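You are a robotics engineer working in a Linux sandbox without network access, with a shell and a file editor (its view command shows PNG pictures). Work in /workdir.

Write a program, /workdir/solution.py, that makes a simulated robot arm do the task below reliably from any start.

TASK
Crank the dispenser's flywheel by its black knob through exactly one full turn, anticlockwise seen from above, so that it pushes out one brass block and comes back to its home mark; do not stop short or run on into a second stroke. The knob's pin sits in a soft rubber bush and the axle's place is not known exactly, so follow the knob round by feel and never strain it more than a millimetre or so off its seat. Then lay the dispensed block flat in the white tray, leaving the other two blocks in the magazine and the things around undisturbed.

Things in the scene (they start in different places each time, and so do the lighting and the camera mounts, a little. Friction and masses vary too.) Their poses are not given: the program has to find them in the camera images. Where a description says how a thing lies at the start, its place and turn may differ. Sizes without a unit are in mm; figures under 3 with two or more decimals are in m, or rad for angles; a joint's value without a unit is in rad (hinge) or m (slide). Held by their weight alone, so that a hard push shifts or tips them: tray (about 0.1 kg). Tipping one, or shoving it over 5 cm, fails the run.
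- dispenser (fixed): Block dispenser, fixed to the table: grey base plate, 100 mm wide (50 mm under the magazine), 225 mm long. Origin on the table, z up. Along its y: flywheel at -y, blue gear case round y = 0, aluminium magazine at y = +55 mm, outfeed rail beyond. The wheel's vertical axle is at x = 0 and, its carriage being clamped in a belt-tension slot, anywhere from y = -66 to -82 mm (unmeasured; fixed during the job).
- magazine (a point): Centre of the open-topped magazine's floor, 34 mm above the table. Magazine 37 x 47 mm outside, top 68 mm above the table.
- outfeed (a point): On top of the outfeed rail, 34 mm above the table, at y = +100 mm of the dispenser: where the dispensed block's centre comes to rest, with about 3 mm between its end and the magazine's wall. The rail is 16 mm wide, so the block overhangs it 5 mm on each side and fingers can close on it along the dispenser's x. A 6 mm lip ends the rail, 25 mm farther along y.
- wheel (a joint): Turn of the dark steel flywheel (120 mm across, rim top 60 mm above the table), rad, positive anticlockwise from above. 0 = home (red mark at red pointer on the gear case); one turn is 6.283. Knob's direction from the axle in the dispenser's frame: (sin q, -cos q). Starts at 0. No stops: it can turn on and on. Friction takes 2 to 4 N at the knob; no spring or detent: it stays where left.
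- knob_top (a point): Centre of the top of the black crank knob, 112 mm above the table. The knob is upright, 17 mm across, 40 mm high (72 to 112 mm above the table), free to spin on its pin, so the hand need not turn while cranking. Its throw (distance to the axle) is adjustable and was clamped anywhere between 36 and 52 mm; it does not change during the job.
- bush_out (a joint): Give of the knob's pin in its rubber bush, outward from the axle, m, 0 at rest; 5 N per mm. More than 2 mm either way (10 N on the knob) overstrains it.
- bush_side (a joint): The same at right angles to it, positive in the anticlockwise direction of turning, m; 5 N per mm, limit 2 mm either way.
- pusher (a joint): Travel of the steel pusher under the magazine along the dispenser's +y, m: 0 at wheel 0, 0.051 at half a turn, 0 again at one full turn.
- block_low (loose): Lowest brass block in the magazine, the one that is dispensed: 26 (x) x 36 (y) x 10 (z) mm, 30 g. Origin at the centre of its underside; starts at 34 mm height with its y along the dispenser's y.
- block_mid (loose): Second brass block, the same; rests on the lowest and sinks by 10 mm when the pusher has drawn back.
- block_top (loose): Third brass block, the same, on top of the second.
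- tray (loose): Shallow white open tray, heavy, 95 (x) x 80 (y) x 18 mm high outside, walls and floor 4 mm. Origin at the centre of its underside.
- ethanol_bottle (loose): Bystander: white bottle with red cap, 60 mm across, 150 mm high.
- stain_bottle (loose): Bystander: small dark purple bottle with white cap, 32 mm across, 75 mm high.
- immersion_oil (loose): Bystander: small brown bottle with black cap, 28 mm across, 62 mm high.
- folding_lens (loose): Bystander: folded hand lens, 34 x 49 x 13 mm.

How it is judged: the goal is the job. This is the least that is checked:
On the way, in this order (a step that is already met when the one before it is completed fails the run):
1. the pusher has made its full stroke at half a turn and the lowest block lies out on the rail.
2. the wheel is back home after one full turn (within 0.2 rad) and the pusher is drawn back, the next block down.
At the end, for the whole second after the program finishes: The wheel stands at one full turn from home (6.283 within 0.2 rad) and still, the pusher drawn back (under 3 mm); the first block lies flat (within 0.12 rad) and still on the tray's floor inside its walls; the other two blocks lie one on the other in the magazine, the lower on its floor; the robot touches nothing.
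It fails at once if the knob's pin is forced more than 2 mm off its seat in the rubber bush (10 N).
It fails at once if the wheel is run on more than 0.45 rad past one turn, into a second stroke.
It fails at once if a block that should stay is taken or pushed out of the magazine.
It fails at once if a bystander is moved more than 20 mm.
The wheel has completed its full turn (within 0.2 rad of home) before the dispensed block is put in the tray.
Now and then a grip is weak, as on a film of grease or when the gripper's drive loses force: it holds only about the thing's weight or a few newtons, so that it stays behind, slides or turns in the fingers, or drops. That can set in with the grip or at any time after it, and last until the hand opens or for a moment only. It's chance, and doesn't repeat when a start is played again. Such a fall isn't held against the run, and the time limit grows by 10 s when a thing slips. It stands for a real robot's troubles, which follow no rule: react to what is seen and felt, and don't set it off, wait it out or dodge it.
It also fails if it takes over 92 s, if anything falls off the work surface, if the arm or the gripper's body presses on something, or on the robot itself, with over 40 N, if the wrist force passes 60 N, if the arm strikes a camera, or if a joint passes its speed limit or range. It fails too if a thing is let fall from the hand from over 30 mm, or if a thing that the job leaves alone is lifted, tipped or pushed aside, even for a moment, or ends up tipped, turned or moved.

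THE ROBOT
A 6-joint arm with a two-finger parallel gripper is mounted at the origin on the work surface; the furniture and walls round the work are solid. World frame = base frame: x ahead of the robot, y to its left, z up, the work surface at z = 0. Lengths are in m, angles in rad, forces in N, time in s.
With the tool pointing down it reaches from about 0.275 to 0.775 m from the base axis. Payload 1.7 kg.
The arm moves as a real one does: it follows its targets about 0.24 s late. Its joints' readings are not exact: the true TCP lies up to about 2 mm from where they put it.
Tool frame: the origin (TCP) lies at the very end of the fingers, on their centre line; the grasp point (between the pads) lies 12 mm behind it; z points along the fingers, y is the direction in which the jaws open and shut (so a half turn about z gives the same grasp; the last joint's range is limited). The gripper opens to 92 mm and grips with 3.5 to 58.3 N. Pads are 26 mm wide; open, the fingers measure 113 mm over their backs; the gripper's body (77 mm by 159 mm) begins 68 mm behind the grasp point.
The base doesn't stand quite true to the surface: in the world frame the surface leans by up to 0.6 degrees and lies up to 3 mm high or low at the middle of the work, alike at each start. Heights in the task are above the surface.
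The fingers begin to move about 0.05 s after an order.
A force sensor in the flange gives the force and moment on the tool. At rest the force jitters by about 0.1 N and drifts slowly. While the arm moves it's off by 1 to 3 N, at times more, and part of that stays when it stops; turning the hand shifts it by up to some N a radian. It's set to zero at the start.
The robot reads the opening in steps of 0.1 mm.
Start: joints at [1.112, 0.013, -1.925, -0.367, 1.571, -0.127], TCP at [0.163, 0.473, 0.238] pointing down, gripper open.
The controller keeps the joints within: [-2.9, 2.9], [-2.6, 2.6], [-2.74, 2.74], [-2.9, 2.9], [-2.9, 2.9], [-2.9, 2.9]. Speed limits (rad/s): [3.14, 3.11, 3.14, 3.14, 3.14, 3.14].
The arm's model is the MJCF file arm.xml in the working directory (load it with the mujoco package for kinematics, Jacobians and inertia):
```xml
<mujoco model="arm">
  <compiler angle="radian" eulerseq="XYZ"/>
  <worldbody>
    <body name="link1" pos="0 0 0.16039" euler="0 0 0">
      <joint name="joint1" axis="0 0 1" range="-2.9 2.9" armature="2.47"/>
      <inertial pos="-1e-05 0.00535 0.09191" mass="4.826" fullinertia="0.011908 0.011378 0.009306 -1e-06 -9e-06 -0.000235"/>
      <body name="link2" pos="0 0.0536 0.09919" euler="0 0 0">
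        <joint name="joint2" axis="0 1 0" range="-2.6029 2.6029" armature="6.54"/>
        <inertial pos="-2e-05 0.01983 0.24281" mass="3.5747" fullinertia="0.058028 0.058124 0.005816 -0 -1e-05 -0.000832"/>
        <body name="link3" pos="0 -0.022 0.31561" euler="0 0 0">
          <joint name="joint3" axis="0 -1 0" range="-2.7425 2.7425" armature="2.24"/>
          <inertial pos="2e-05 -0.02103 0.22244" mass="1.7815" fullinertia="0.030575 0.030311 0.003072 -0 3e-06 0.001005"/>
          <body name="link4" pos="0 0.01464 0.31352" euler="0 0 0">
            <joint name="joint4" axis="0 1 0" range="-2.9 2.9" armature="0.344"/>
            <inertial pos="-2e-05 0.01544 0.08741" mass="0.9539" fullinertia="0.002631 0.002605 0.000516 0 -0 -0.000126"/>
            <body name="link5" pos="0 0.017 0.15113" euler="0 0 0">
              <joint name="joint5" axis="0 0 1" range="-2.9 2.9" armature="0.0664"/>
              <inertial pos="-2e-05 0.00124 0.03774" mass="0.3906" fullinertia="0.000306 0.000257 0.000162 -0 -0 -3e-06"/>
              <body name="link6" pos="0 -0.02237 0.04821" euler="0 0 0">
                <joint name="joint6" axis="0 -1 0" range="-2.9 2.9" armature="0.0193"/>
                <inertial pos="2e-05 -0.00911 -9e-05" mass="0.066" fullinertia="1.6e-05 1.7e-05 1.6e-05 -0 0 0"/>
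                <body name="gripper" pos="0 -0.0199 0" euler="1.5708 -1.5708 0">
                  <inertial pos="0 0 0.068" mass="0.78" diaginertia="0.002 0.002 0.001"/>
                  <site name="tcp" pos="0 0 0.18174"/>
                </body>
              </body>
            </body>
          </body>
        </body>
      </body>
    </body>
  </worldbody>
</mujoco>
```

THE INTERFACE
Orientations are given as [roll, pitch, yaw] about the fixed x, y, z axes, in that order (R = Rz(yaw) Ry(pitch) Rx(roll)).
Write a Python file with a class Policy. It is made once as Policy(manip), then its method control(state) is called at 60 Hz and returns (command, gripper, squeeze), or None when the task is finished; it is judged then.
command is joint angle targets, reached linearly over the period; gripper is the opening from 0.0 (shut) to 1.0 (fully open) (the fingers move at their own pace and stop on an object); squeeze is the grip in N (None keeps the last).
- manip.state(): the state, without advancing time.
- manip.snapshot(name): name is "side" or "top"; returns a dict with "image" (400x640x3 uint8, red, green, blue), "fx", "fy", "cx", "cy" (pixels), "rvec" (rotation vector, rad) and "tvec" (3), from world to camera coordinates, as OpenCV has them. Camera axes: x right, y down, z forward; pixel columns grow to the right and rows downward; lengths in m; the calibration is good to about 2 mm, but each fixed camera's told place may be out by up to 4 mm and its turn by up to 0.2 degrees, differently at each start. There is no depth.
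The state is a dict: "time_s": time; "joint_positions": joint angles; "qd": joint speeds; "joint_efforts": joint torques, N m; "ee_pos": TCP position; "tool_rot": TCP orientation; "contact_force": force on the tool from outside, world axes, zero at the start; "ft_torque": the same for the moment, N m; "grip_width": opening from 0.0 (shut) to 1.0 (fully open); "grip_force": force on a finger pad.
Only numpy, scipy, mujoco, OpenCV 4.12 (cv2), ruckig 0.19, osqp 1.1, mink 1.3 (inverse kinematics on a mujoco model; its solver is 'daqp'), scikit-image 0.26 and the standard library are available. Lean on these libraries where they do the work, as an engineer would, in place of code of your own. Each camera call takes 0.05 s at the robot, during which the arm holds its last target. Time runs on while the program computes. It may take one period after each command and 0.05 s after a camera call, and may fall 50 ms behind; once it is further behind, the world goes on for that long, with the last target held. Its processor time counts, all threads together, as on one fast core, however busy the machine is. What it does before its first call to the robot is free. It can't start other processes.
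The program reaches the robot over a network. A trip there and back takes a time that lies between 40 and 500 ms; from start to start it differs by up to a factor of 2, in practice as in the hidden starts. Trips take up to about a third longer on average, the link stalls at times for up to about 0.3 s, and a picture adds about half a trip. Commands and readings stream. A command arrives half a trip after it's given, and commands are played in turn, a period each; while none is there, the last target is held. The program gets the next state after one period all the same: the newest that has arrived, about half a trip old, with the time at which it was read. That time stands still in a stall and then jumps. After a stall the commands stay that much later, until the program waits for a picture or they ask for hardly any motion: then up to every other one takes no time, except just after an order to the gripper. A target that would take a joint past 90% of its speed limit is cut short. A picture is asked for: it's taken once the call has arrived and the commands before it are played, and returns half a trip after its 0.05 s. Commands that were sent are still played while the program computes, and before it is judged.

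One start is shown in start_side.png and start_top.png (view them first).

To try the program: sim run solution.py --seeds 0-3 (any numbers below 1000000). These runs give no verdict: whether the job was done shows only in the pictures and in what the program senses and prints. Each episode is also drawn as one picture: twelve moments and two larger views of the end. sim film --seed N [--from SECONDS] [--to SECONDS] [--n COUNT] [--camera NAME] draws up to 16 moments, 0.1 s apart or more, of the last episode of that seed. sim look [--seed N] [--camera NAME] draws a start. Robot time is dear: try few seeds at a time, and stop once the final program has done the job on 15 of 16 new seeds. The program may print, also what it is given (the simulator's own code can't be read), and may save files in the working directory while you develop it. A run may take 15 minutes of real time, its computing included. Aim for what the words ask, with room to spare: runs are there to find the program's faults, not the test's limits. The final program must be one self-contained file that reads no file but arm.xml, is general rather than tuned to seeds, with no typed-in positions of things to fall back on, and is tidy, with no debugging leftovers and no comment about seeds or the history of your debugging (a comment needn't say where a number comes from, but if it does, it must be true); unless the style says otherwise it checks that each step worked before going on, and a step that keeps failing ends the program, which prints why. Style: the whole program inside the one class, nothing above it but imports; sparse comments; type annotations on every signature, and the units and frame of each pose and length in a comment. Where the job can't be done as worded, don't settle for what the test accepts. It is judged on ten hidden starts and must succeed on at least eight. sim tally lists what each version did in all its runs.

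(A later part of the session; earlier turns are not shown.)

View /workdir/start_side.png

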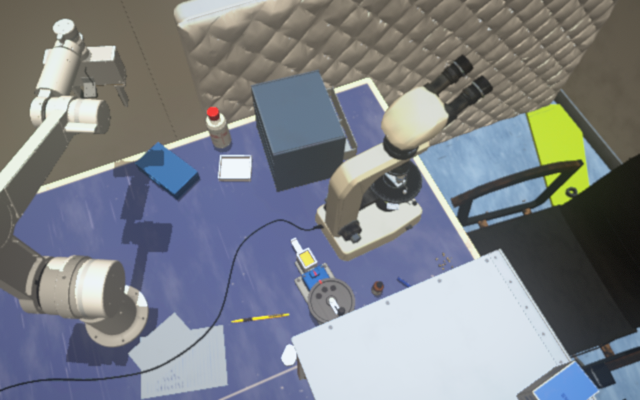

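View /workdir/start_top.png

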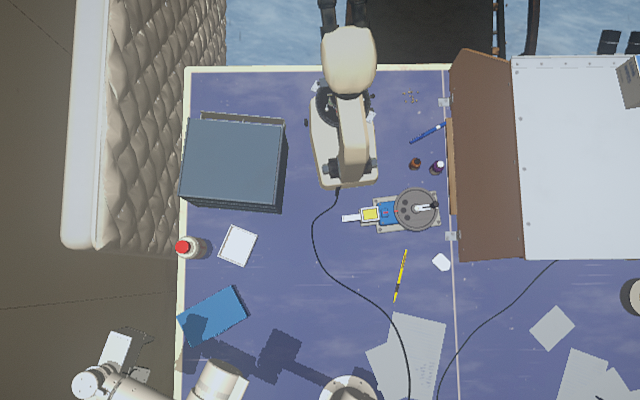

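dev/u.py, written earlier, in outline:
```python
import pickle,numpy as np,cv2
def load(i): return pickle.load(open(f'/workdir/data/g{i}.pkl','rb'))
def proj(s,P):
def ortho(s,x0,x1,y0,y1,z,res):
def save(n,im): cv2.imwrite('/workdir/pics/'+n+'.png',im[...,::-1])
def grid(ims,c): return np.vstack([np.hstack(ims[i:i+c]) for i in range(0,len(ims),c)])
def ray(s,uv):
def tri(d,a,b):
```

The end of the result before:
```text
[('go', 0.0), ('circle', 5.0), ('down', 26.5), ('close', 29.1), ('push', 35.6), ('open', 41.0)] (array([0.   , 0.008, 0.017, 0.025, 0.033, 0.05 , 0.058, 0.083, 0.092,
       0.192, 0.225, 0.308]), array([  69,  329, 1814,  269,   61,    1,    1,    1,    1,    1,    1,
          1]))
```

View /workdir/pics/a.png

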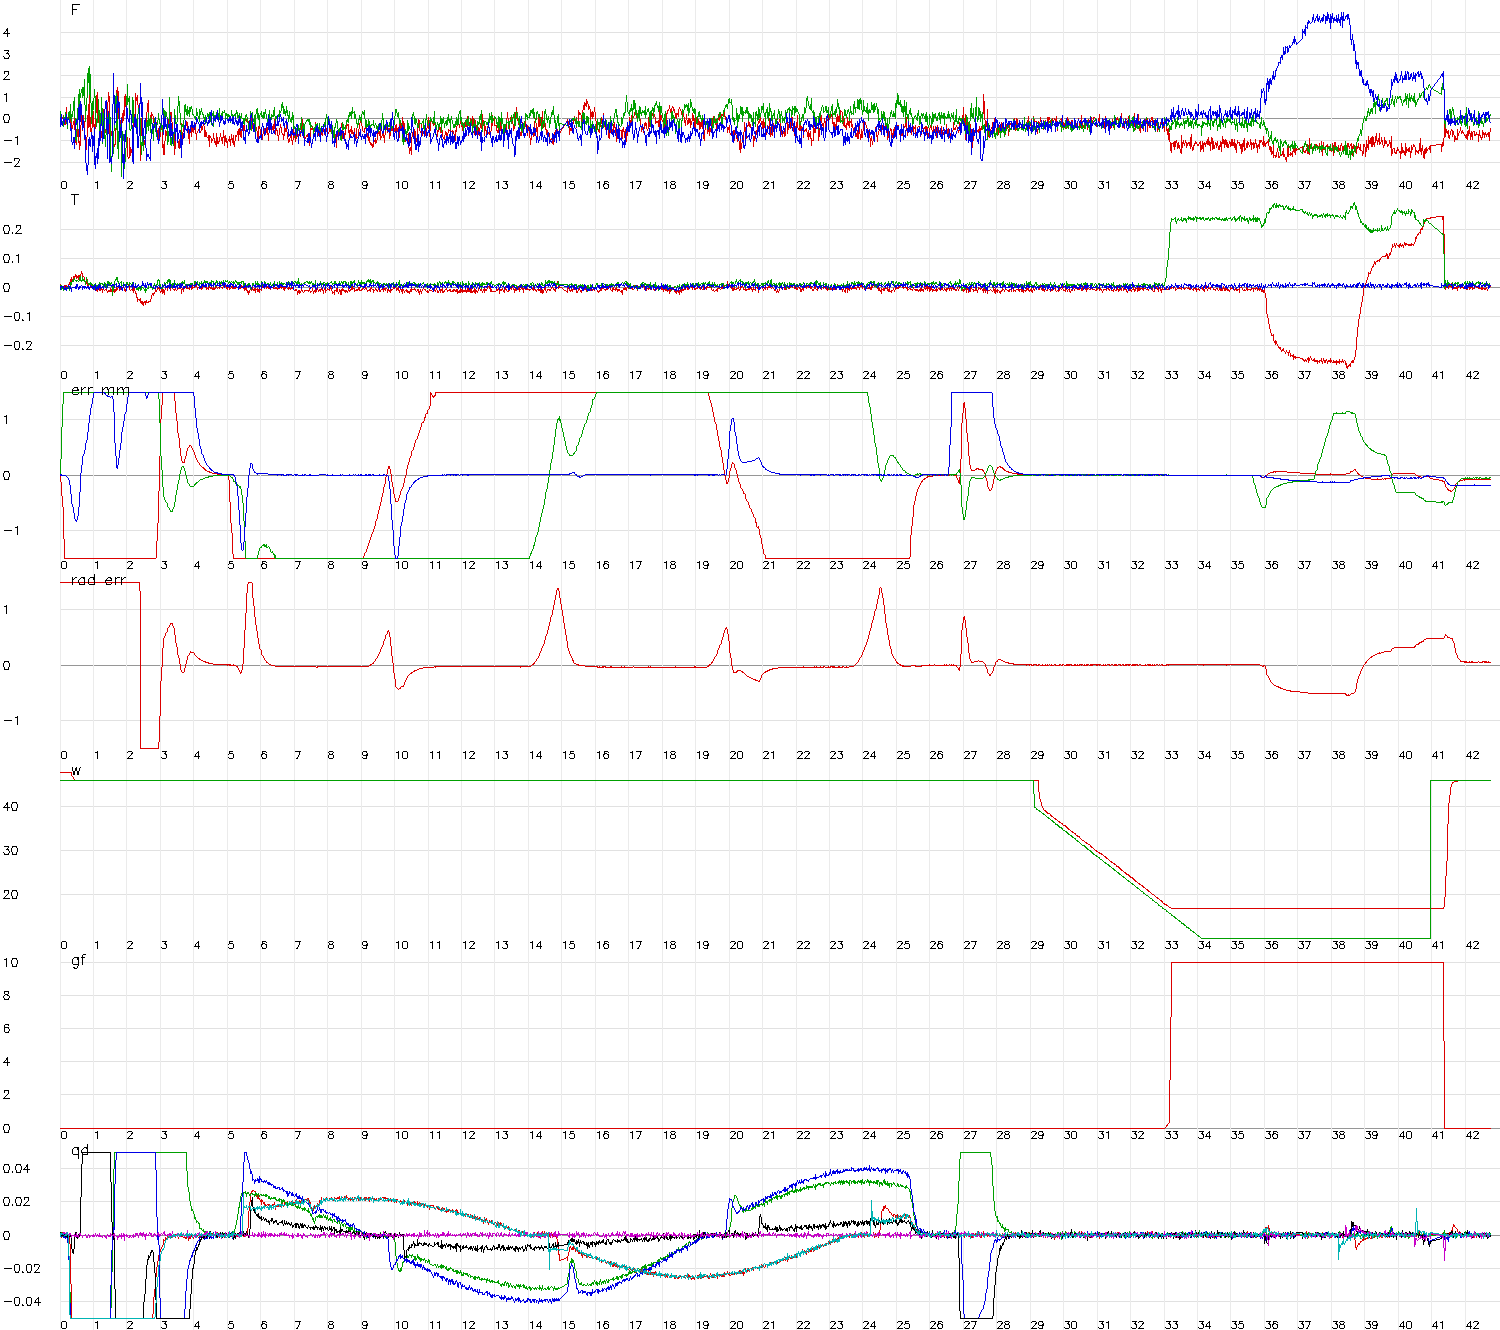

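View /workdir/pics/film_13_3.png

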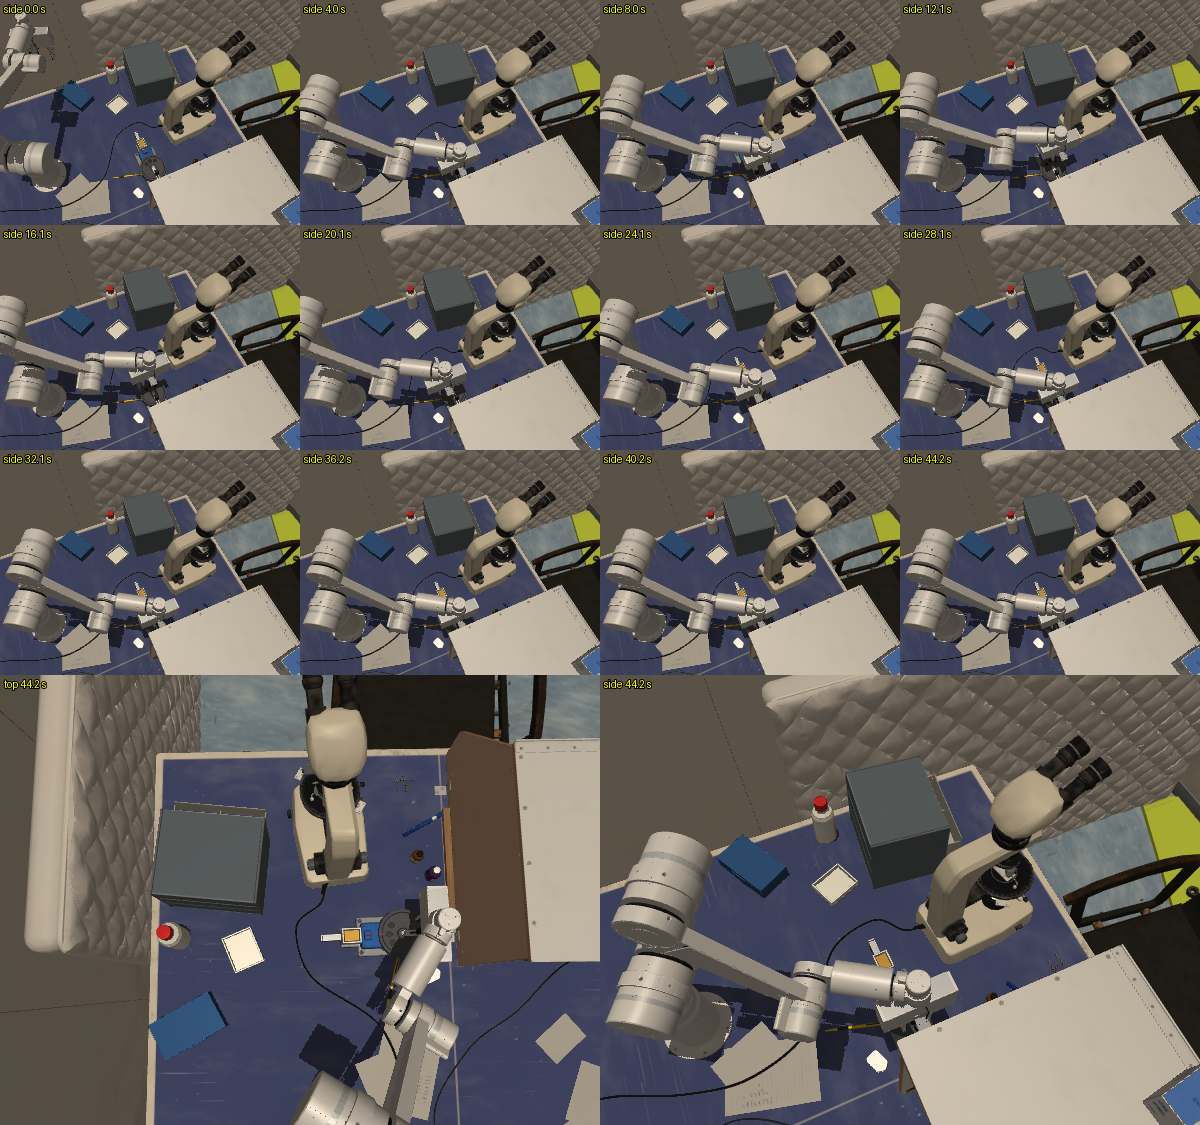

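```bash
cd /workdir/dev; python -c "
from u import *
L=pickle.load(open('../data/exp1.pkl','rb'))
L=[l for l in L if 4<l[1]['time_s']<30]
g=lambda k:np.array([l[1][k] for l in L]);t=g('time_s');Q=g('joint_positions');C=np.array([l[4] for l in L]);T=g('joint_efforts')
import mujoco
m=mujoco.MjModel.from_xml_path('../arm.xml');d=mujoco.MjData(m)
G=[]
for q in Q: d.qpos[:]=q;mujoco.mj_forward(m,d);G.append(d.qfrc_bias.copy())
T=T-G
P=[]
for j in (0,1,2,3):
    k=19
    e=(np.r_[np.repeat(C[:1,j],k),C[:-k,j]]-Q[:,j])*1e3
    P+=[('e%d mrad'%j,e.clip(-5,5)),('tau',T[:,j].clip(*np.percentile(T[:,j],[.5,99.5])))]
plot('a',t,P)
print(Q[100])
"
```

View /workdir/pics/a.png

```text
[-0.55625593  0.22471301 -2.07354316 -0.72904306  1.57080248 -2.12393161]
```

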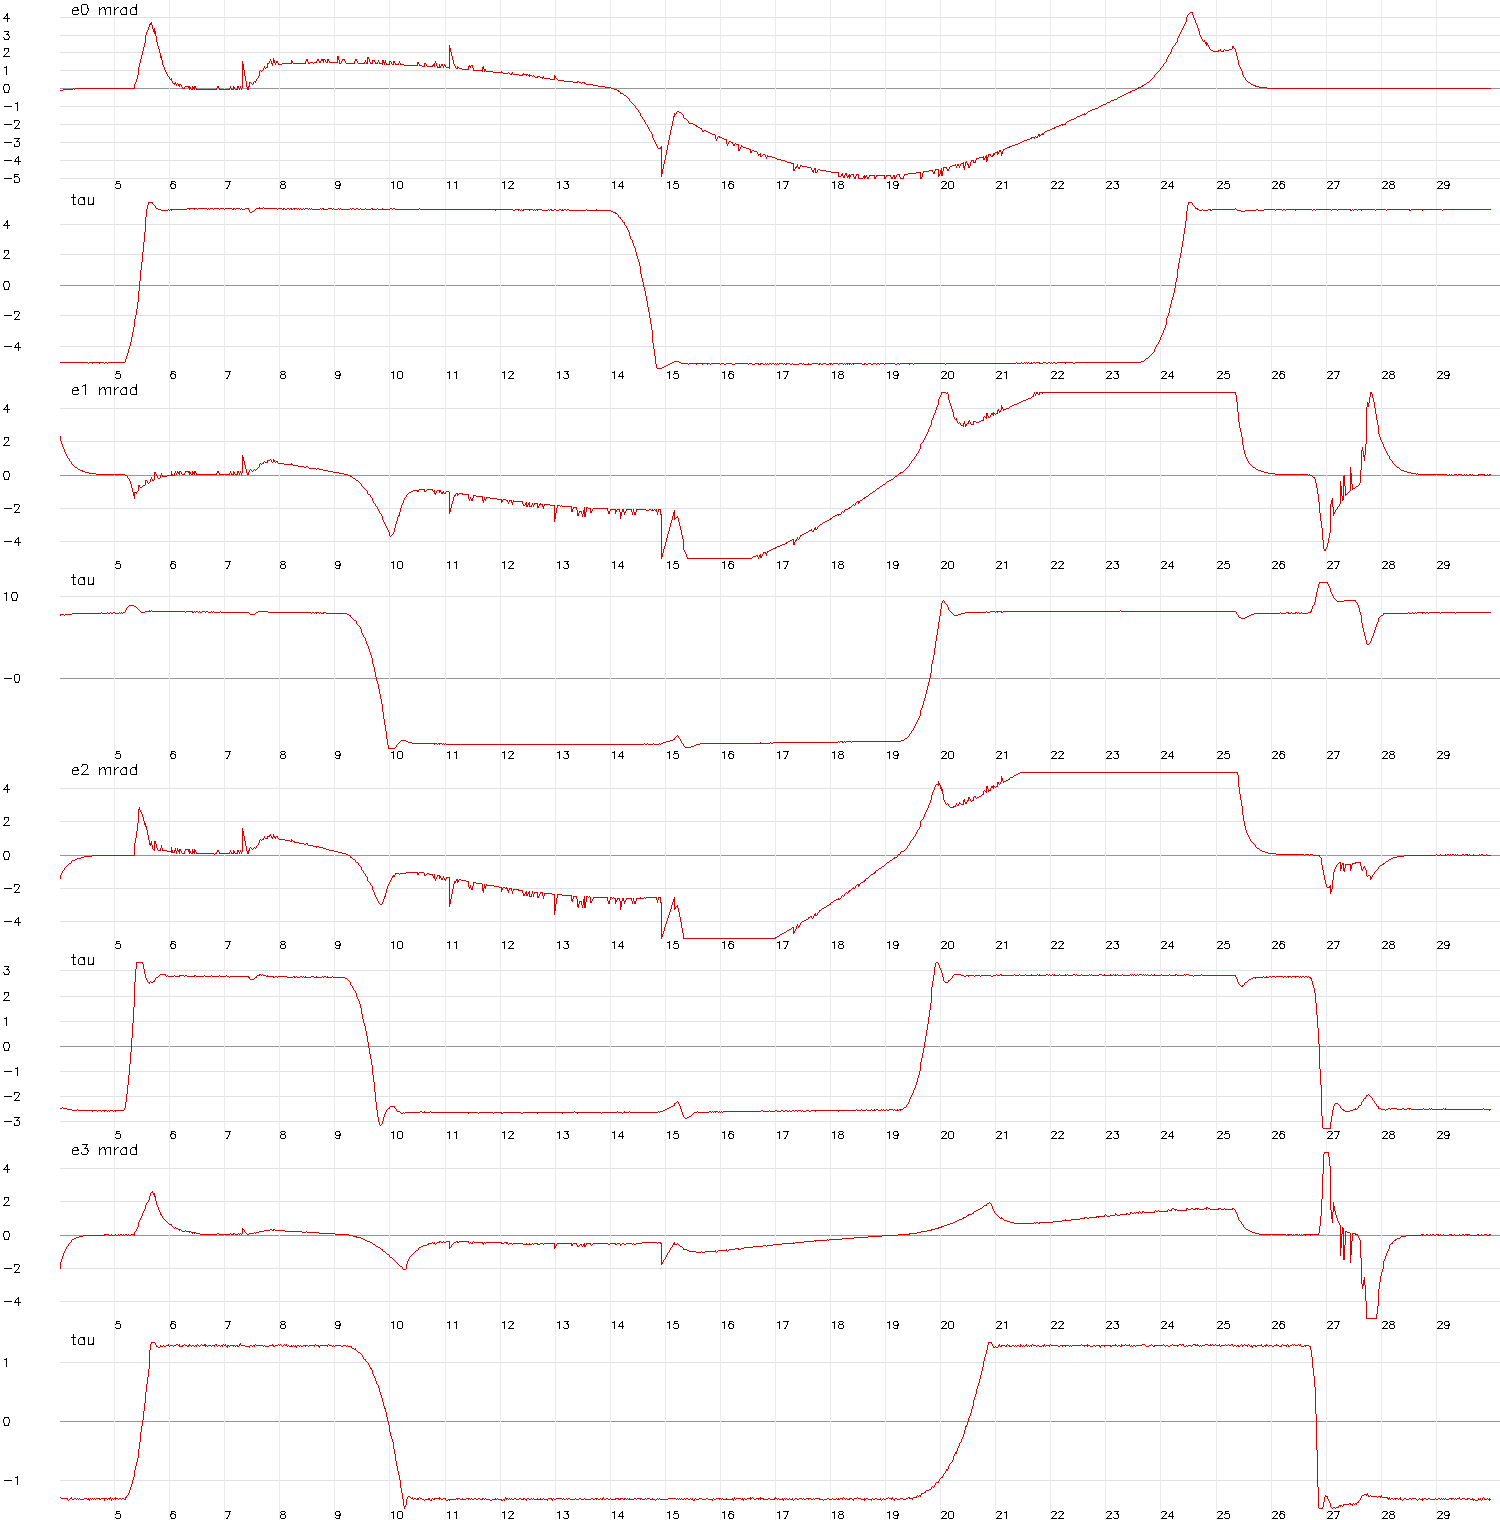

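```bash
cd /workdir/dev; python -c "
from u import *
L=pickle.load(open('../data/exp1.pkl','rb'))
C=np.array([l[4] for l in L if l[0]=='circle'])
g=lambda k:np.array([l[1][k] for l in L]);t,i=np.unique(g('time_s'),return_index=True);Q=g('joint_positions')[i]
for j,ref,a,b in [(0,1,13.6,16),(0,1,23.2,25.1),(1,0,9,11),(1,0,19,21.3),(2,0,9,11),(2,0,19,21.3),(3,0,9,11.3),(3,0,19,22)]:
    m=(t>a)&(t<b);k0=int((a-5.3)*60)-40;k1=min(int((b-5.3)*60)+40,len(C));c=C[k0:k1];o=np.argsort(c[:,ref])
    e=np.interp(Q[m,ref],c[o,ref],c[o,j])-Q[m,j];print(j,round(np.trapezoid(e,t[m])*1e3,2),(e[[0,-1]]*1e3).round(2))
from scipy import ndimage
ims=[]
for i in range(12):
  o=ortho(load(i)['top'],0.2,0.75,-0.35,0.55,0.0,0.002).astype(np.float32)
  c=cv2.GaussianBlur(o,(0,0),1.);c=c/(c.sum(-1,keepdims=True)+1);c-=np.median(c,(0,1))
  m=(c[...,1]>0.016)|(c[...,2]<-0.045)
  m2=cv2.morphologyEx(m.astype(np.uint8),cv2.MORPH_OPEN,np.ones((8,8)))>0
  o[m]=o[m]*.5+[0,100,0];o[m2]=o[m2]*.5+[120,0,0];ims.append(o.astype(np.uint8))
save('a',grid(ims,3))
"
```

View /workdir/pics/a.png

```text
0 -1.42 [0.07 0.08]
0 1.42 [-0.07  0.03]
1 -1.42 [0.08 0.1 ]
1 1.3 [-0.11 -0.15]
2 -0.86 [0.12 0.15]
2 0.79 [-0.12 -0.18]
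3 -1.05 [0.03 0.02]
3 1.07 [-0.01 -0.03]
```

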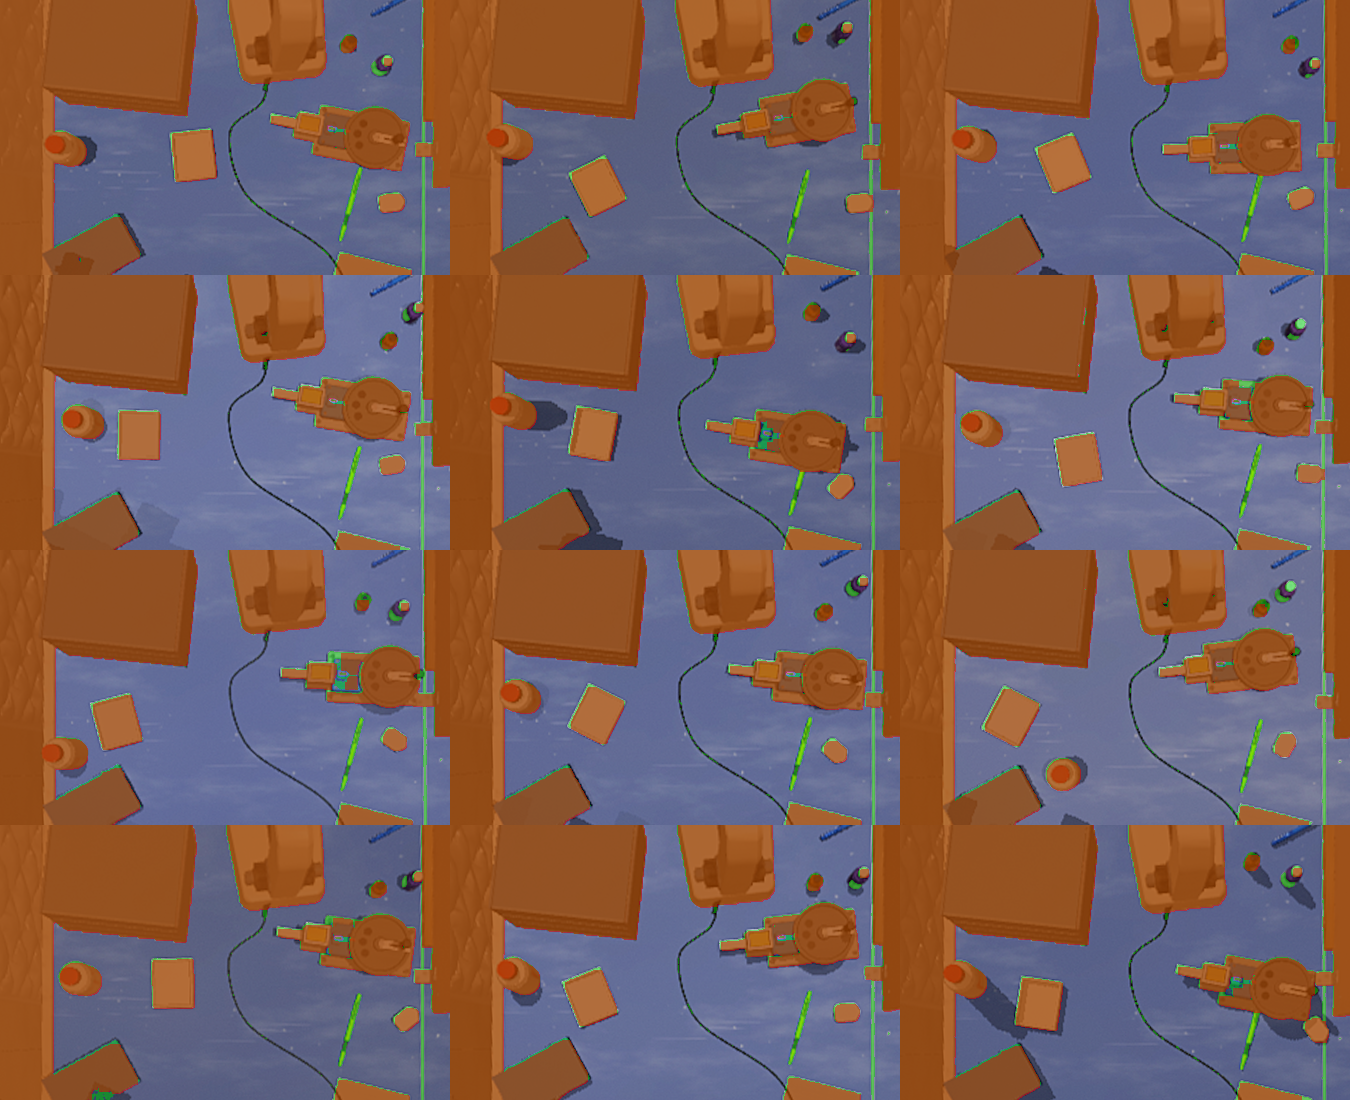

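```bash
cd /workdir; cat > solution.py <<'E'
from collections import deque
from typing import Any, Generator, Iterator

import cv2
import mink
import mujoco
import numpy as np
import ruckig
from scipy import ndimage, optimize
from scipy.spatial.transform import Rotation


class Policy:
    """Cranks the dispenser through one turn by feel, then lays the block in the tray.

    Units are m, rad, N and s, and positions are in the world frame, unless noted.
    A hand pose is [x, y, z, heading, lean]: the TCP, the heading of the jaw axis from world x,
    and the tilt of the hand's body from upright, away from that heading.
    A view is a camera snapshot. A blob is (centre xy, long side, short side, heading of the short side).
    """

    DT = 1 / 60  # s
    FULL_OPEN = 0.092  # m
    BODY = (0.0795, 0.0385, 0.080)  # m, tool frame: half length, half width, start behind the TCP
    LEVER = 0.174  # m, tool frame: force sensor to the gripped part of the knob
    TRAVEL_Z = 0.175  # m: the fingers clear the tallest bottle
    MAP_STEP = 0.002  # m per cell of the plan maps
    MAP_X, MAP_Y = (0.16, 0.76), (-0.50, 0.56)  # m: the area searched

    KNOB_WIDTH, KNOB_Z = 0.017, (0.072, 0.112)  # m: diameter; heights of foot and top
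    RIM_Z, RIM_INNER, MARK_RADIUS = 0.060, 0.0514, 0.056  # m: height; radii from the axle
    RAIL_Z, TRAY_FLOOR_Z = 0.034, 0.004  # m, heights
    OUTFEED_Y = 0.045  # m, dispenser frame, from the magazine's centre
    BLOCK = (0.026, 0.036, 0.010)  # m, block frame
    TRAY = (0.095, 0.080, 0.018)  # m, tray frame

    STIFFNESS = 3500.0  # N/m: bush, pads and arm in series
    CRANK_SPEED = 0.0095  # m/s at the knob
    JOINT_FRICTION = np.array([5.0, 8.0, 2.7, 1.3])  # N m, joints 1 to 4
    REVERSAL_LAG = np.array([1.5, 1.55, 1.1, 1.07]) * 1e-3  # rad s of servo error to reverse each joint

    def __init__(self, manip: Any) -> None:
        self.manip = manip
        self.model = mujoco.MjModel.from_xml_path("arm.xml")
        self.arm = mink.Configuration(self.model)
        self.tcp_task = mink.FrameTask("tcp", "site", position_cost=1.0, orientation_cost=1.0)
        self.history: deque[dict] = deque(maxlen=60)
        self.pose = np.zeros(5)  # commanded hand pose
        self.kick = np.zeros(6)  # rad, added to the joint targets
        self.opening = self.FULL_OPEN  # m
        self.squeeze = 10.0  # N
        self.map_xy = np.stack(np.meshgrid(np.arange(*self.MAP_X, self.MAP_STEP),
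                                           np.arange(*self.MAP_Y, self.MAP_STEP), indexing="ij"), -1)
        self.steps = self._job()

    def control(self, state: dict) -> tuple[np.ndarray, float, float] | None:
        self.state = state
        self.history.append(state)
        try:
            next(self.steps)
        except StopIteration:
            return None
        self.tcp_task.set_target(mink.SE3.from_rotation_and_translation(
            mink.SO3.from_matrix(self._rotation(self.pose)), self.pose[:3]))
        for _ in range(2):
            self.arm.integrate_inplace(mink.solve_ik(self.arm, [self.tcp_task], 1.0, "daqp", 1e-9), 1.0)
        return self.arm.q + self.kick, self.opening / self.FULL_OPEN, self.squeeze

    # The job

    def _job(self) -> Iterator[None]:
        self.arm.update(self.state["joint_positions"])
        self.pose = np.r_[self.state["ee_pos"], self.state["tool_rot"][2] - np.pi / 2, 0.0]
        try:
            self._survey()
            view = yield from self._turn_wheel()
            yield from self._deliver_block(view)
            print("Done: the wheel is home after one turn and the block lies in the tray.")
        except RuntimeError as error:
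            print(f"Stopped: {error}.")

    def _turn_wheel(self) -> Generator[None, None, dict]:
        """Returns the top view that shows the wheel back home."""
        turn = 0.0
        for _ in range(4):
            if (yield from self._grip_knob(turn)):
                turn = yield from self._crank(turn)
            yield from self._let_go(0.044, self.KNOB_Z[1] + 0.025)
            view = yield from self._look(self.axle)
            turn += self._wrap(self._wheel_angle(view) - turn)
            print(f"The wheel stands at {turn:.3f} rad.")
            if abs(turn - 2 * np.pi) < 0.1:
                return view
        raise RuntimeError("the wheel could not be brought round to its home mark")

    def _deliver_block(self, view: dict) -> Iterator[None]:
        for attempt in range(5):
            block, floor = self._find_block(view)
            if floor == self.TRAY_FLOOR_Z and self._lies_flat_in_tray(block):
                if not self._magazine_filled(view):
                    raise RuntimeError("no block is to be seen in the magazine")
                return
            if attempt == 4:
                break
            if (yield from self._pick(block, floor)):
                yield from self._place()
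            view = yield from self._look(self.pose[:2])
        raise RuntimeError("the block could not be laid in the tray")

    # Cranking

    def _spoke(self, turn: float) -> np.ndarray:
        """Unit vector from the axle to the knob."""
        return self._unit(self.yaw + turn - np.pi / 2)

    def _grip_knob(self, turn: float) -> Generator[None, None, bool]:
        # Jaws along world x keep the hand's narrow side to the bench's side wall.
        knob = self.axle + self.shift + self.throw * self._spoke(turn)
        self.opening, self.squeeze = 0.042, 3.5
        yield from self._travel(np.r_[knob, self.KNOB_Z[1] + 0.02, 0, 0])
        if not (yield from self._move(np.r_[knob, self.KNOB_Z[1] - 0.017, 0, 0], 0.035, guard=6.0)):
            return False
        yield from self._settle()

        # Close until one finger touches, then centre the hand so that gripping does not shove the knob.
        yield from self._tare()
        self.opening = 0.036
        push = 0.0
        while self.opening > self.KNOB_WIDTH - 0.003 and abs(push) < 0.7:
            self.opening -= 0.009 * self.DT
            yield
            push = self._knob_force(2)[0]
        gap = (self._width() - self.KNOB_WIDTH) / 2
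        if abs(push) >= 0.7 and gap > 0.0002:
            offset = -np.sign(push) * (gap + abs(push) / self.STIFFNESS)
            self.opening = self._width() + 0.001
            self.shift[0] += offset
            yield from self._move(self.pose + [offset, 0, 0, 0, 0], 0.02)
            yield from self._settle()
            yield from self._tare()
        while self.opening > self.KNOB_WIDTH - 0.003:
            self.opening -= 0.015 * self.DT
            yield
        self.squeeze = 15.0
        yield from self._wait(0.5)
        return abs(self._width() - self.KNOB_WIDTH) < 0.001

    def _crank(self, turn: float) -> Generator[None, None, float]:
        """Follows the knob round towards home; returns the turn reached, short of it after a slip."""
        way = np.sign(2 * np.pi - turn)
        spoke, across = self._spoke(turn), self._spoke(turn + np.pi / 2)
        seat = self.state["ee_pos"][:2] + self._knob_force(10) / self.STIFFNESS
        # Kalman filter on the circle [x, y, radius] on which the hand leaves the bush unstrained.
        circle = np.r_[seat - self.throw * spoke, self.throw]
        spread = np.c_[0.0012 * np.r_[-spoke, 1], 0.0007 * np.r_[across, 0]]
        covariance = spread @ spread.T + np.diag([2e-4, 2e-4, 0]) ** 2
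        seen = circle.copy()
        loaded = self._friction_load()
        aim, felt, speed, clock, read_at = turn, turn, 0.0, 0.0, self.state["time_s"]
        while way * (2 * np.pi - felt) > 0.004 and way * (aim - 2 * np.pi) < 0.1:
            force = self._knob_force(3)
            seat = self.state["ee_pos"][:2] + force / self.STIFFNESS
            arm = seat - circle[:2]
            outward = arm / np.linalg.norm(arm)
            felt = aim + self._wrap(np.arctan2(arm[1], arm[0]) - self.yaw + np.pi / 2 - aim)
            strain = abs(force @ outward)
            if self.state["time_s"] > read_at:
                read_at = self.state["time_s"]
                row = np.r_[outward, 1.0]
                covariance += np.eye(3) * 1.2e-4 ** 2 * self.DT
                gain = covariance @ row / (row @ covariance @ row + 2e-3 ** 2)
                circle += gain * (np.linalg.norm(arm) - circle[2])
                covariance -= np.outer(gain, row @ covariance)
            if (abs(self._width() - self.KNOB_WIDTH) > 0.0008 or np.linalg.norm(force) > 7.0
                    or strain > 4.5 or np.linalg.norm(circle - seen) > 0.005):
                print("The knob is slipping or binding: taking a new hold.")
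                break

            clock += self.DT
            limit = self.CRANK_SPEED * np.clip((4.0 - strain) / 2.0, 0.1, 1.0) * (clock > 0.7)
            limit = min(limit, 0.0015 + 0.9 * circle[2] * max(0.0, way * (2 * np.pi - aim)))
            speed = min(limit, speed + 0.008 * self.DT)
            aim += way * speed / circle[2] * self.DT
            self.pose[:2] += np.clip(circle[:2] + circle[2] * self._spoke(aim) - self.pose[:2], -3e-4, 3e-4)
            self.pose[2] += np.clip(4e-5 * self._force(3)[2], -4e-4, 4e-4) * self.DT
            ahead = aim + way * (0.55 * speed / circle[2] + np.pi / 2)
            loaded = self._ease_reversals(loaded, self._spoke(ahead))
            yield
        else:
            self.throw = circle[2] if abs(felt - turn) > np.pi else self.throw
        self.kick[:] = 0
        return felt

    def _friction_load(self) -> np.ndarray:
        """How far, from -1 to 1, each of the first four servos already pushes against its friction."""
        mujoco.mj_forward(self.model, self.arm.data)
        torque = self._mean("joint_efforts", 10) - self.arm.data.qfrc_bias
        return np.clip(torque[:4] / self.JOINT_FRICTION, -1, 1)

    def _ease_reversals(self, loaded: np.ndarray, direction: np.ndarray) -> np.ndarray:
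        """Winds up the servo of a joint about to reverse, which would otherwise stick and bend the path."""
        jacobian = np.zeros((6, 6))
        mujoco.mj_jacSite(self.model, self.arm.data, jacobian[:3], jacobian[3:], self.model.site("tcp").id)
        wanted = np.sign(np.linalg.solve(jacobian, np.r_[direction, 0, 0, 0, 0])[:4])
        rate = np.clip((wanted - loaded) / 0.2, -2.0, 2.0)
        self.kick[:4] = rate * self.REVERSAL_LAG / 2
        return loaded + rate * self.DT

    # Moving the block

    def _pick(self, block: tuple, floor: float) -> Generator[None, None, bool]:
        centre, _, _, heading = block
        options = [(heading + k * np.pi, self.BLOCK[0]) for k in (-1, 0, 1)]
        if floor == self.RAIL_Z:
            centre = centre + 0.003 * self._unit(self.yaw + np.pi / 2)  # keeps the pads off the magazine
        else:
            options += [(heading + k * np.pi, self.BLOCK[1]) for k in (-1.5, -0.5, 0.5, 1.5)]
        grasps = [(np.r_[centre, floor + 0.001, h, lean], width) for h, width in options
                  for lean in np.arange(0, 0.4, 0.04) if self._wrist_allows(centre, h)]
        grasp, width = max(grasps, key=lambda g: min(self._clearance(g[0]), 0.002) - 0.002 * g[0][4]
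                           - 0.0002 * abs(g[0][3]) - 0.05 * g[1] + min(self._finger_room(*g), 0.004))
        grasp[:2] += self.shift
        grasp[2] += width / 2 * np.sin(grasp[4]) / 2
        self.opening, self.squeeze = width + (0.008 if floor == self.TRAY_FLOOR_Z else 0.016), 8.0
        yield from self._travel(grasp + [0, 0, 0.045, 0, 0])
        yield from self._settle()
        if (yield from self._move(grasp + [0, 0, 0.007, 0, 0], 0.04, guard=6.0)):
            yield from self._move(grasp, 0.008, guard=3.0)
        yield from self._settle()
        while self.opening > width - 0.008:
            self.opening -= 0.03 * self.DT
            yield
        self.squeeze = 20.0
        yield from self._wait(0.4)
        self.held_width = width
        if self._holding():
            yield from self._move(self.pose + [0, 0, 0.010, 0, 0], 0.04)
            yield from self._settle()
        if not self._holding():
            print("The block is not in the fingers: looking for it.")
            yield from self._let_go(width + 0.010, self.pose[2] + 0.04)
            return False
        self.grip_height = grasp[2] - floor
        return True

    def _place(self) -> Iterator[None]:
        poses = [np.r_[self.tray[0], self.TRAY_FLOOR_Z + self.grip_height, h, self.pose[4]]
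                 for h in np.arange(-np.pi, np.pi, 0.05) if self._wrist_allows(self.tray[0], h)]
        target = max(poses, key=lambda p: min(self._clearance(p), 0.025) - 0.004 * abs(p[3] - self.pose[3])
                     + 0.5 * self._finger_room(p, self.held_width))
        for waypoint in self._route(target):
            yield from self._move(waypoint + np.r_[self.shift, 0, 0, 0], 0.2)
            if not self._holding():
                print("The block has dropped: looking for it.")
                return
        target[:2] += self.shift
        if (yield from self._move(target + [0, 0, 0.015, 0, 0], 0.05, guard=6.0)):
            yield from self._settle()
            yield from self._move(target - [0, 0, 0.007, 0, 0], 0.006, guard=2.0)
        yield from self._let_go(self.held_width + 0.007, self.TRAY[2] + 0.03)

    def _route(self, target: np.ndarray) -> list[np.ndarray]:
        """Waypoints to above the target: low if the way is clear, so that a slip is only a short fall."""
        start = self.pose - np.r_[self.shift, 0, 0, 0]
        low = max(start[2], self.TRAY[2] + 0.025)
        start[2] = low
        end = np.r_[target[:2], low, target[3:]]
        needed = min(0.012, self._clearance(start) - 0.002, self._clearance(end) - 0.002)
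        for pull in (0.0, 0.04, 0.08):
            via = (start + end) / 2 - [pull, 0, 0, 0, 0]
            path = np.r_[np.linspace(start, via, 12), np.linspace(via, end, 12)]
            if min(self._clearance(p) for p in path) > needed:
                return [start, via, end]
        up = np.array([0, 0, self.TRAVEL_Z - low, 0, 0])
        return [start + up, end + up, end]

    def _holding(self) -> bool:
        return -0.003 < self._width() - self.held_width < 0.012

    def _wrist_allows(self, xy: np.ndarray, heading: float) -> bool:
        return -2.8 < heading - np.arctan2(xy[1], xy[0]) < 0.8

    def _clearance(self, pose: np.ndarray) -> float:
        """Least distance in plan from the hand's body to the clutter; negative where they overlap."""
        length, width, start = self.BODY
        reach, lean = length * np.cos(pose[4]), np.sin(pose[4])
        along, across = np.meshgrid(np.linspace(-reach - 2 * start * lean, reach - start * lean, 18),
                                    np.linspace(-width, width, 9))
        points = (pose[:2] + np.outer(along, self._unit(pose[3]))
                  + np.outer(across, self._unit(pose[3] + np.pi / 2)))
        cells = (points - self.map_xy[0, 0]) / self.MAP_STEP
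        return ndimage.map_coordinates(self.free_space, cells.T, order=1, mode="nearest").min()

    def _finger_room(self, pose: np.ndarray, width: float) -> float:
        """Least distance from the fingers, opened round a block of this width, to the tray's walls."""
        along, across = np.meshgrid(np.array([-1, -0.7, 0.7, 1]) * (width / 2 + 0.015), [-0.013, 0.013])
        points = (pose[:2] + np.outer(along, self._unit(pose[3]))
                  + np.outer(across, self._unit(pose[3] + np.pi / 2)))
        return np.abs(self._beyond_tray_wall(points)).min() - 0.002

    def _beyond_tray_wall(self, points: np.ndarray) -> np.ndarray:
        """Distance of each point outside the middle of the tray's wall; negative inside."""
        centre, _, _, heading = self.tray
        local = (points - centre) @ np.c_[self._unit(heading + np.pi / 2), self._unit(heading)]
        return (np.abs(local) - np.array(self.TRAY[:2]) / 2 + 0.002).max(-1)

    # Motion and touch

    def _move(self, target: np.ndarray, speed: float = 0.35,
              guard: float = 20.0) -> Generator[None, None, bool]:
        """Straight move; backs off and returns False if the force changes by more than guard."""
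        request = ruckig.InputParameter(5)
        request.current_position, request.target_position = list(self.pose), list(target)
        request.max_velocity = [speed] * 3 + [1.2] * 2
        request.max_acceleration = [0.8] * 3 + [3.0] * 2
        request.max_jerk = [4.0] * 3 + [15.0] * 2
        request.synchronization = ruckig.Synchronization.Phase
        path = ruckig.Trajectory(5)
        ruckig.Ruckig(5).calculate(request, path)
        rest = self._mean("contact_force", 10)
        watch = 0.3 if guard < 20.0 else 0.0  # s: the arm is still on its way after the last target
        for time in np.arange(self.DT, path.duration + watch + self.DT, self.DT):
            self.pose = np.array(path.at_time(min(time, path.duration))[0])
            yield
            if np.linalg.norm(self._mean("contact_force", 3) - rest) > guard:
                if guard >= 20.0:
                    raise RuntimeError("the hand ran into something")
                self.pose[:3] = self.state["ee_pos"] + [0, 0, 0.0005]
                yield from self._wait(0.3)
                return False
        return True

    def _travel(self, target: np.ndarray) -> Iterator[None]:
        height = max(self.pose[2], self.TRAVEL_Z)
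        yield from self._move(np.r_[self.pose[:2], height, self.pose[3:]])
        yield from self._move(np.r_[target[:2], height, target[3:]])
        yield from self._move(target)

    def _let_go(self, opening: float, height: float) -> Iterator[None]:
        self.opening, self.squeeze = opening, 10.0
        yield from self._wait(0.6)
        yield from self._move(np.r_[self.pose[:2], height, self.pose[3:]], 0.1)

    def _look(self, spot: np.ndarray) -> Generator[None, None, dict]:
        """Draws the hand back towards the base, out of the camera's way, and takes a top view."""
        xy = np.array([max(spot[0] - 0.2, 0.28), np.clip(spot[1], -0.2, -0.1)])
        yield from self._travel(np.r_[xy, self.TRAVEL_Z, 0, 0])
        yield from self._wait(0.2)
        return self.manip.snapshot("top")

    def _wait(self, seconds: float) -> Iterator[None]:
        for _ in range(round(seconds / self.DT)):
            yield

    def _settle(self) -> Iterator[None]:
        for _ in range(round(1.5 / self.DT)):
            yield
            if np.linalg.norm(self.state["ee_pos"] - self.pose[:3]) < 2e-4:
                return

    def _tare(self) -> Iterator[None]:
        yield from self._wait(0.25)
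        self.force_zero, self.moment_zero = self._mean("contact_force", 12), self._mean("ft_torque", 12)

    def _mean(self, key: str, count: int) -> np.ndarray:
        return np.mean([state[key] for state in list(self.history)[-count:]], axis=0)

    def _force(self, count: int) -> np.ndarray:
        return self._mean("contact_force", count) - self.force_zero

    def _knob_force(self, count: int) -> np.ndarray:
        """Level force on the upright hand, taken from the moment, which motion disturbs far less."""
        moment = self._mean("ft_torque", count) - self.moment_zero
        return np.array([-moment[1], moment[0]]) / self.LEVER

    def _width(self) -> float:
        return self.state["grip_width"] * self.FULL_OPEN

    # Vision

    def _survey(self) -> None:
        """Finds the dispenser, the tray and the clutter, all as the top camera places them."""
        top, side = self.manip.snapshot("top"), self.manip.snapshot("side")
        stack_z = self.RAIL_Z + 3 * self.BLOCK[2]
        fits = [(*self._fit_wheel(top, blob[0]), blob[0])
                for blob in self._brass(top, self.map_xy, stack_z) if self._sized(blob, self.BLOCK, 0.006)]
        if not fits or max(fit[0] for fit in fits) < 0.08:
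            raise RuntimeError("the dispenser was not found")
        _, self.axle, magazine = max(fits, key=lambda fit: fit[0])
        self.magazine = self._closer_look(top, magazine, stack_z)[0]
        along = self.magazine - self.axle
        self.yaw = np.arctan2(along[1], along[0]) - np.pi / 2
        self.throw = self._fit_throw(top)
        # Offset from the top camera's places to the arm's: half way to the side camera's, later set by touch.
        second = self._closer_look(side, self.magazine, stack_z)
        self.shift = np.zeros(2) if second is None else (second[0] - self.magazine) / 2

        colour = cv2.GaussianBlur(self._colours(top, self.map_xy, self.TRAY[2] / 2), (0, 0), 1.0)
        tint = colour / (colour.sum(-1, keepdims=True) + 1)
        tint -= np.median(tint, (0, 1))
        things = (tint[..., 1] > 0.016) | (tint[..., 2] < -0.045)
        trays = [blob for blob in self._blobs(self._without_thin(things, 0.044), self.map_xy)
                 if self._sized(blob, self.TRAY, 0.013)]
        if not trays:
            raise RuntimeError("the tray was not found")
        self.tray = max(trays, key=lambda blob: self._colours(top, blob[0][None, None], 0.0).sum())

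        x, y = np.moveaxis(self._on_dispenser(self.map_xy), -1, 0)
        dispenser = ((np.abs(x) < 0.035) & (y < 0.09) | (np.abs(x) < 0.06) & (y < -0.01)) & (y > -0.1)
        clutter = self._without_thin(things & ~dispenser & (self._beyond_tray_wall(self.map_xy) > 0.008), 0.016)
        self.free_space = self.MAP_STEP * (ndimage.distance_transform_edt(~clutter)
                                           - ndimage.distance_transform_edt(clutter))

    def _fit_wheel(self, view: dict, magazine: np.ndarray) -> tuple[float, np.ndarray]:
        """Contrast and centre of the dark line inside the wheel's rim, sought beyond the blue gear case."""
        patch = self._patch(magazine, 0.07, 0.002)
        colour = self._colours(view, patch, 0.05)
        blue = (colour[..., 1] - colour[..., 0]) / (colour.sum(-1) + 1) > 0.1
        if blue.sum() < 100:
            return 0.0, magazine
        towards = patch[blue].mean(0) - magazine
        guess = magazine + 0.129 * towards / np.linalg.norm(towards)
        radii = self.RIM_INNER + np.array([-0.0035, 0.0, 0.0035])
        rings = radii[:, None, None] * self._unit(np.linspace(0, 2 * np.pi, 90, endpoint=False))

        def contrast(centres: np.ndarray) -> np.ndarray:
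            inner, line, outer = (self._colours(view, centres[:, None] + ring, self.RIM_Z).mean(-1)
                                  for ring in rings)
            return np.clip((np.minimum(inner, outer) - line) / (line + 10), -0.1, 0.4).mean(-1)

        centre = guess
        for span, step in ((0.022, 0.0015), (0.0016, 0.0002)):
            centres = self._patch(centre, span, step).reshape(-1, 2)
            scores = contrast(centres)
            centre = centres[scores.argmax()]
        return scores.max(), centre

    def _fit_throw(self, view: dict) -> float:
        """The throw at which the knob's outline is darkest inside against its outside."""
        camera = -Rotation.from_rotvec(view["rvec"]).inv().apply(view["tvec"])
        throws = np.arange(0.033, 0.055, 0.0001)
        tops = self.axle + throws[:, None] * self._spoke(0.0)
        feet = camera[:2] + (tops - camera[:2]) * (camera[2] - self.KNOB_Z[1]) / (camera[2] - self.KNOB_Z[0])
        normals = self._unit(np.linspace(0, 2 * np.pi, 48, endpoint=False))
        outline = np.where(((tops - feet) @ normals.T > 0)[..., None], tops[:, None], feet[:, None])
        inside, outside = (self._colours(view, outline + (self.KNOB_WIDTH / 2 + edge) * normals,
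                                         self.KNOB_Z[1]).mean(-1) for edge in (-0.0015, 0.0015))
        score = ndimage.gaussian_filter1d(((outside - inside) / (outside + inside + 40)).mean(-1), 4)
        if score.max() < 0.08:
            raise RuntimeError("the knob was not found")
        return throws[score.argmax()]

    def _wheel_angle(self, view: dict) -> float:
        """Turn of the wheel, modulo a full turn, from the red mark opposite the knob."""
        turns = np.linspace(-np.pi, np.pi, 720, endpoint=False)
        radii = self.MARK_RADIUS + np.array([-0.002, 0.0, 0.002])
        colour = self._colours(view, self.axle - radii[:, None, None] * self._spoke(turns), self.RIM_Z)
        red = ndimage.gaussian_filter1d((colour[..., 0] - colour[..., 1]).mean(0), 4, mode="wrap")
        if red.max() - np.median(red) < 25:
            raise RuntimeError("the wheel's red mark is not to be seen")
        return turns[red.argmax()]

    def _find_block(self, view: dict) -> tuple[tuple, float]:
        """The dispensed block's blob and the height of what it lies on."""
        top_z = self.RAIL_Z + self.BLOCK[2]
        outfeed = self.magazine + self.OUTFEED_Y * self._unit(self.yaw + np.pi / 2)
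        block = self._closer_look(view, outfeed, top_z)
        if block is not None and abs(self._on_dispenser(block[0])[0]) < 0.009:
            skew = self._wrap(2 * (block[3] - self.yaw)) / 2
            return (*block[:3], self.yaw + (skew if abs(skew) > 0.12 else 0.0)), self.RAIL_Z
        blobs = [blob for blob in self._brass(view, self.map_xy, self.BLOCK[2])
                 if self._on_dispenser(blob[0])[1] > 0.018 and 0.02 < blob[1] < 0.05]
        if not blobs:
            raise RuntimeError("the dispensed block is not to be seen")
        centre = min(blobs, key=lambda blob: abs(blob[1] - self.BLOCK[1]) + abs(blob[2] - self.BLOCK[0]))[0]
        floor = self.TRAY_FLOOR_Z if self._beyond_tray_wall(centre) < 0 else 0.0
        return self._closer_look(view, centre, floor + self.BLOCK[2]), floor

    def _lies_flat_in_tray(self, block: tuple) -> bool:
        centre, long, short, heading = block
        corners = [centre + a * short * self._unit(heading) + b * long * self._unit(heading + np.pi / 2)
                   for a in (-0.5, 0.5) for b in (-0.5, 0.5)]
        return self._sized(block, self.BLOCK, 0.005) and self._beyond_tray_wall(np.array(corners)).max() < 0

    def _magazine_filled(self, view: dict) -> bool:
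        return self._closer_look(view, self.magazine, self.RAIL_Z + 2 * self.BLOCK[2]) is not None

    def _closer_look(self, view: dict, xy: np.ndarray, z: float) -> tuple | None:
        """The brass blob at height z within 18 mm of xy, finely sampled."""
        blobs = self._brass(view, self._patch(xy, 0.045, 0.0006), z)
        return max((b for b in blobs if np.linalg.norm(b[0] - xy) < 0.018), key=lambda b: b[2], default=None)

    def _brass(self, view: dict, grid: np.ndarray, z: float) -> list[tuple]:
        colour = self._colours(view, grid, z)
        yellow = (colour[..., :2].min(-1) - colour[..., 2]) / (colour.sum(-1) + 1)
        return [blob for blob in self._blobs(yellow > 0.1, grid) if blob[2] > 0.007]

    def _blobs(self, mask: np.ndarray, grid: np.ndarray) -> list[tuple]:
        blobs = []
        labels, _ = ndimage.label(mask)
        for label, box in enumerate(ndimage.find_objects(labels), 1):
            points = grid[box][labels[box] == label]
            if len(points) >= 20:
                _, (a, b), degrees = cv2.minAreaRect(points.astype(np.float32))
                heading = np.radians(degrees) + (np.pi / 2 if a > b else 0.0)
                blobs.append((points.mean(0), max(a, b), min(a, b), self._wrap(2 * heading) / 2))
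        return blobs

    def _without_thin(self, mask: np.ndarray, width: float) -> np.ndarray:
        disc = cv2.getStructuringElement(cv2.MORPH_ELLIPSE, (round(width / self.MAP_STEP) | 1,) * 2)
        return cv2.morphologyEx(mask.astype(np.uint8), cv2.MORPH_OPEN, disc) > 0

    def _on_dispenser(self, points: np.ndarray) -> np.ndarray:
        """World xy to the dispenser's axes, with the origin at the magazine's centre."""
        return (points - self.magazine) @ np.c_[self._unit(self.yaw), self._unit(self.yaw + np.pi / 2)]

    @staticmethod
    def _colours(view: dict, grid: np.ndarray, z: float) -> np.ndarray:
        """RGB seen at each xy of a 2-D grid of points at height z."""
        rotation = Rotation.from_rotvec(view["rvec"]).as_matrix()
        points = grid @ rotation[:, :2].T + z * rotation[:, 2] + view["tvec"]
        pixels = points[..., :2] / points[..., 2:] * [view["fx"], view["fy"]] + [view["cx"], view["cy"]]
        return cv2.remap(view["image"], pixels.astype(np.float32), None, cv2.INTER_CUBIC).astype(np.float32)

    @staticmethod
    def _sized(blob: tuple, size: tuple, tolerance: float) -> bool:
        return abs(blob[1] - max(size[:2])) < tolerance and abs(blob[2] - min(size[:2])) < tolerance

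    @staticmethod
    def _patch(centre: np.ndarray, span: float, step: float) -> np.ndarray:
        offsets = np.arange(-span, span + step / 2, step)
        return centre + np.stack(np.meshgrid(offsets, offsets, indexing="ij"), -1)

    @staticmethod
    def _rotation(pose: np.ndarray) -> np.ndarray:
        pointing_down = np.array([[0.0, 1.0, 0.0], [1.0, 0.0, 0.0], [0.0, 0.0, -1.0]])
        return Rotation.from_euler("ZY", [pose[3], -pose[4]]).as_matrix() @ pointing_down

    @staticmethod
    def _unit(angle: float | np.ndarray) -> np.ndarray:
        return np.stack([np.cos(angle), np.sin(angle)], -1)

    @staticmethod
    def _wrap(angle: float) -> float:
        return (angle + np.pi) % (2 * np.pi) - np.pi
E
cat > dev/off.py <<'E'
import sys,time,os,glob;sys.path[:0]=['/workdir','/workdir/dev'];os.chdir('/workdir')
from u import *
from solution import Policy
class M:
    def __init__(s,d):s.d=d
    def snapshot(s,n):return s.d[n]
np.set_printoptions(precision=1,suppress=True)
for i in range(12):
    d=load(i);p=Policy(M(d));t=time.process_time();p._survey();t=time.process_time()-t
    out=p.magazine+.048*p._unit(p.yaw+np.pi/2)
    print(i,'%.2f'%t,p.axle*1e3,'yaw %.1f r %.1f q %.3f'%(np.degrees(p.yaw),p.throw*1e3,p._wheel_angle(d['top'])),p.shift*1e3,p.tray[0]*1e3,np.array(p.tray[1:3])*1e3,np.array([p._clearance(np.r_[out,0,p.yaw,l]) for l in(0,.1,.2,.3,.36)])*1e3)
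E
python dev/off.py
```

```text
0 0.11 [ 471.1 -187. ] yaw -11.5 r 36.2 q -0.009 [-2.9  0.7] [440.  163.4] [98.3 83.9] [-5.6  4.2 11.6 19.9 25.4]
1 0.10 [ 524.4 -182.7] yaw 10.0 r 47.1 q 0.000 [ 1.9 -4. ] [378.5 254.8] [97.5 83.2] [ 7.5 15.8 24.9 34.6 40.7]
2 0.11 [ 457.  -174.1] yaw 1.7 r 36.5 q 0.000 [0.5 0.4] [424.9 223.9] [98.9 83.3] [50.  58.4 67.5 77.2 83.3]
3 0.11 [ 480.2 -185.1] yaw -10.1 r 46.7 q 0.000 [ 1.6 -1.5] [431. 272.] [94. 80.] [-15.8  -8.4   2.3  11.9  17.9]
4 0.10 [ 416.  -158.6] yaw -9.6 r 41.5 q 0.000 [0.1 2.1] [433.4 263.6] [97.7 84.7] [54.1 62.4 71.4 80.9 86.9]
5 0.11 [ 483.5 -198.1] yaw -5.4 r 47.9 q -0.009 [0.1 0.1] [382.1 194. ] [94.4 79.7] [ 3.  10.3 18.7 27.5 33.2]
6 0.10 [ 492.1 -216.9] yaw -3.0 r 45.6 q 0.000 [1.  1.9] [407.1 316.6] [97.9 82.6] [ 5.1 13.5 22.6 32.3 38.3]
7 0.11 [ 488.2 -200.8] yaw -6.5 r 38.3 q 0.000 [-1.9  0.4] [422.1 256.5] [96.6 81.4] [-2.9  6.2 14.6 24.2 30.2]
8 0.12 [ 524.8 -166.6] yaw 6.3 r 52.5 q 0.000 [ 0.5 -2.6] [419.3 331.5] [95.7 77.8] [-4.   6.3 15.3 25.  31.1]
9 0.11 [ 505.4 -198.2] yaw -8.4 r 39.4 q -0.009 [-0.8  1.5] [434.1 204.9] [96. 82.] [-29.2 -21.3 -13.2  -4.    4. ]
10 0.12 [ 526.6 -186.1] yaw 5.9 r 38.9 q 0.000 [-4.3  0.8] [406.1 269.8] [98.  82.1] [ 3.1 11.  19.9 29.6 35.7]
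11 0.12 [ 421.8 -199.8] yaw -11.0 r 54.9 q 0.000 [4.1 1. ] [393.6 272.4] [99.  84.5] [38.2 46.  54.5 63.4 69. ]
```

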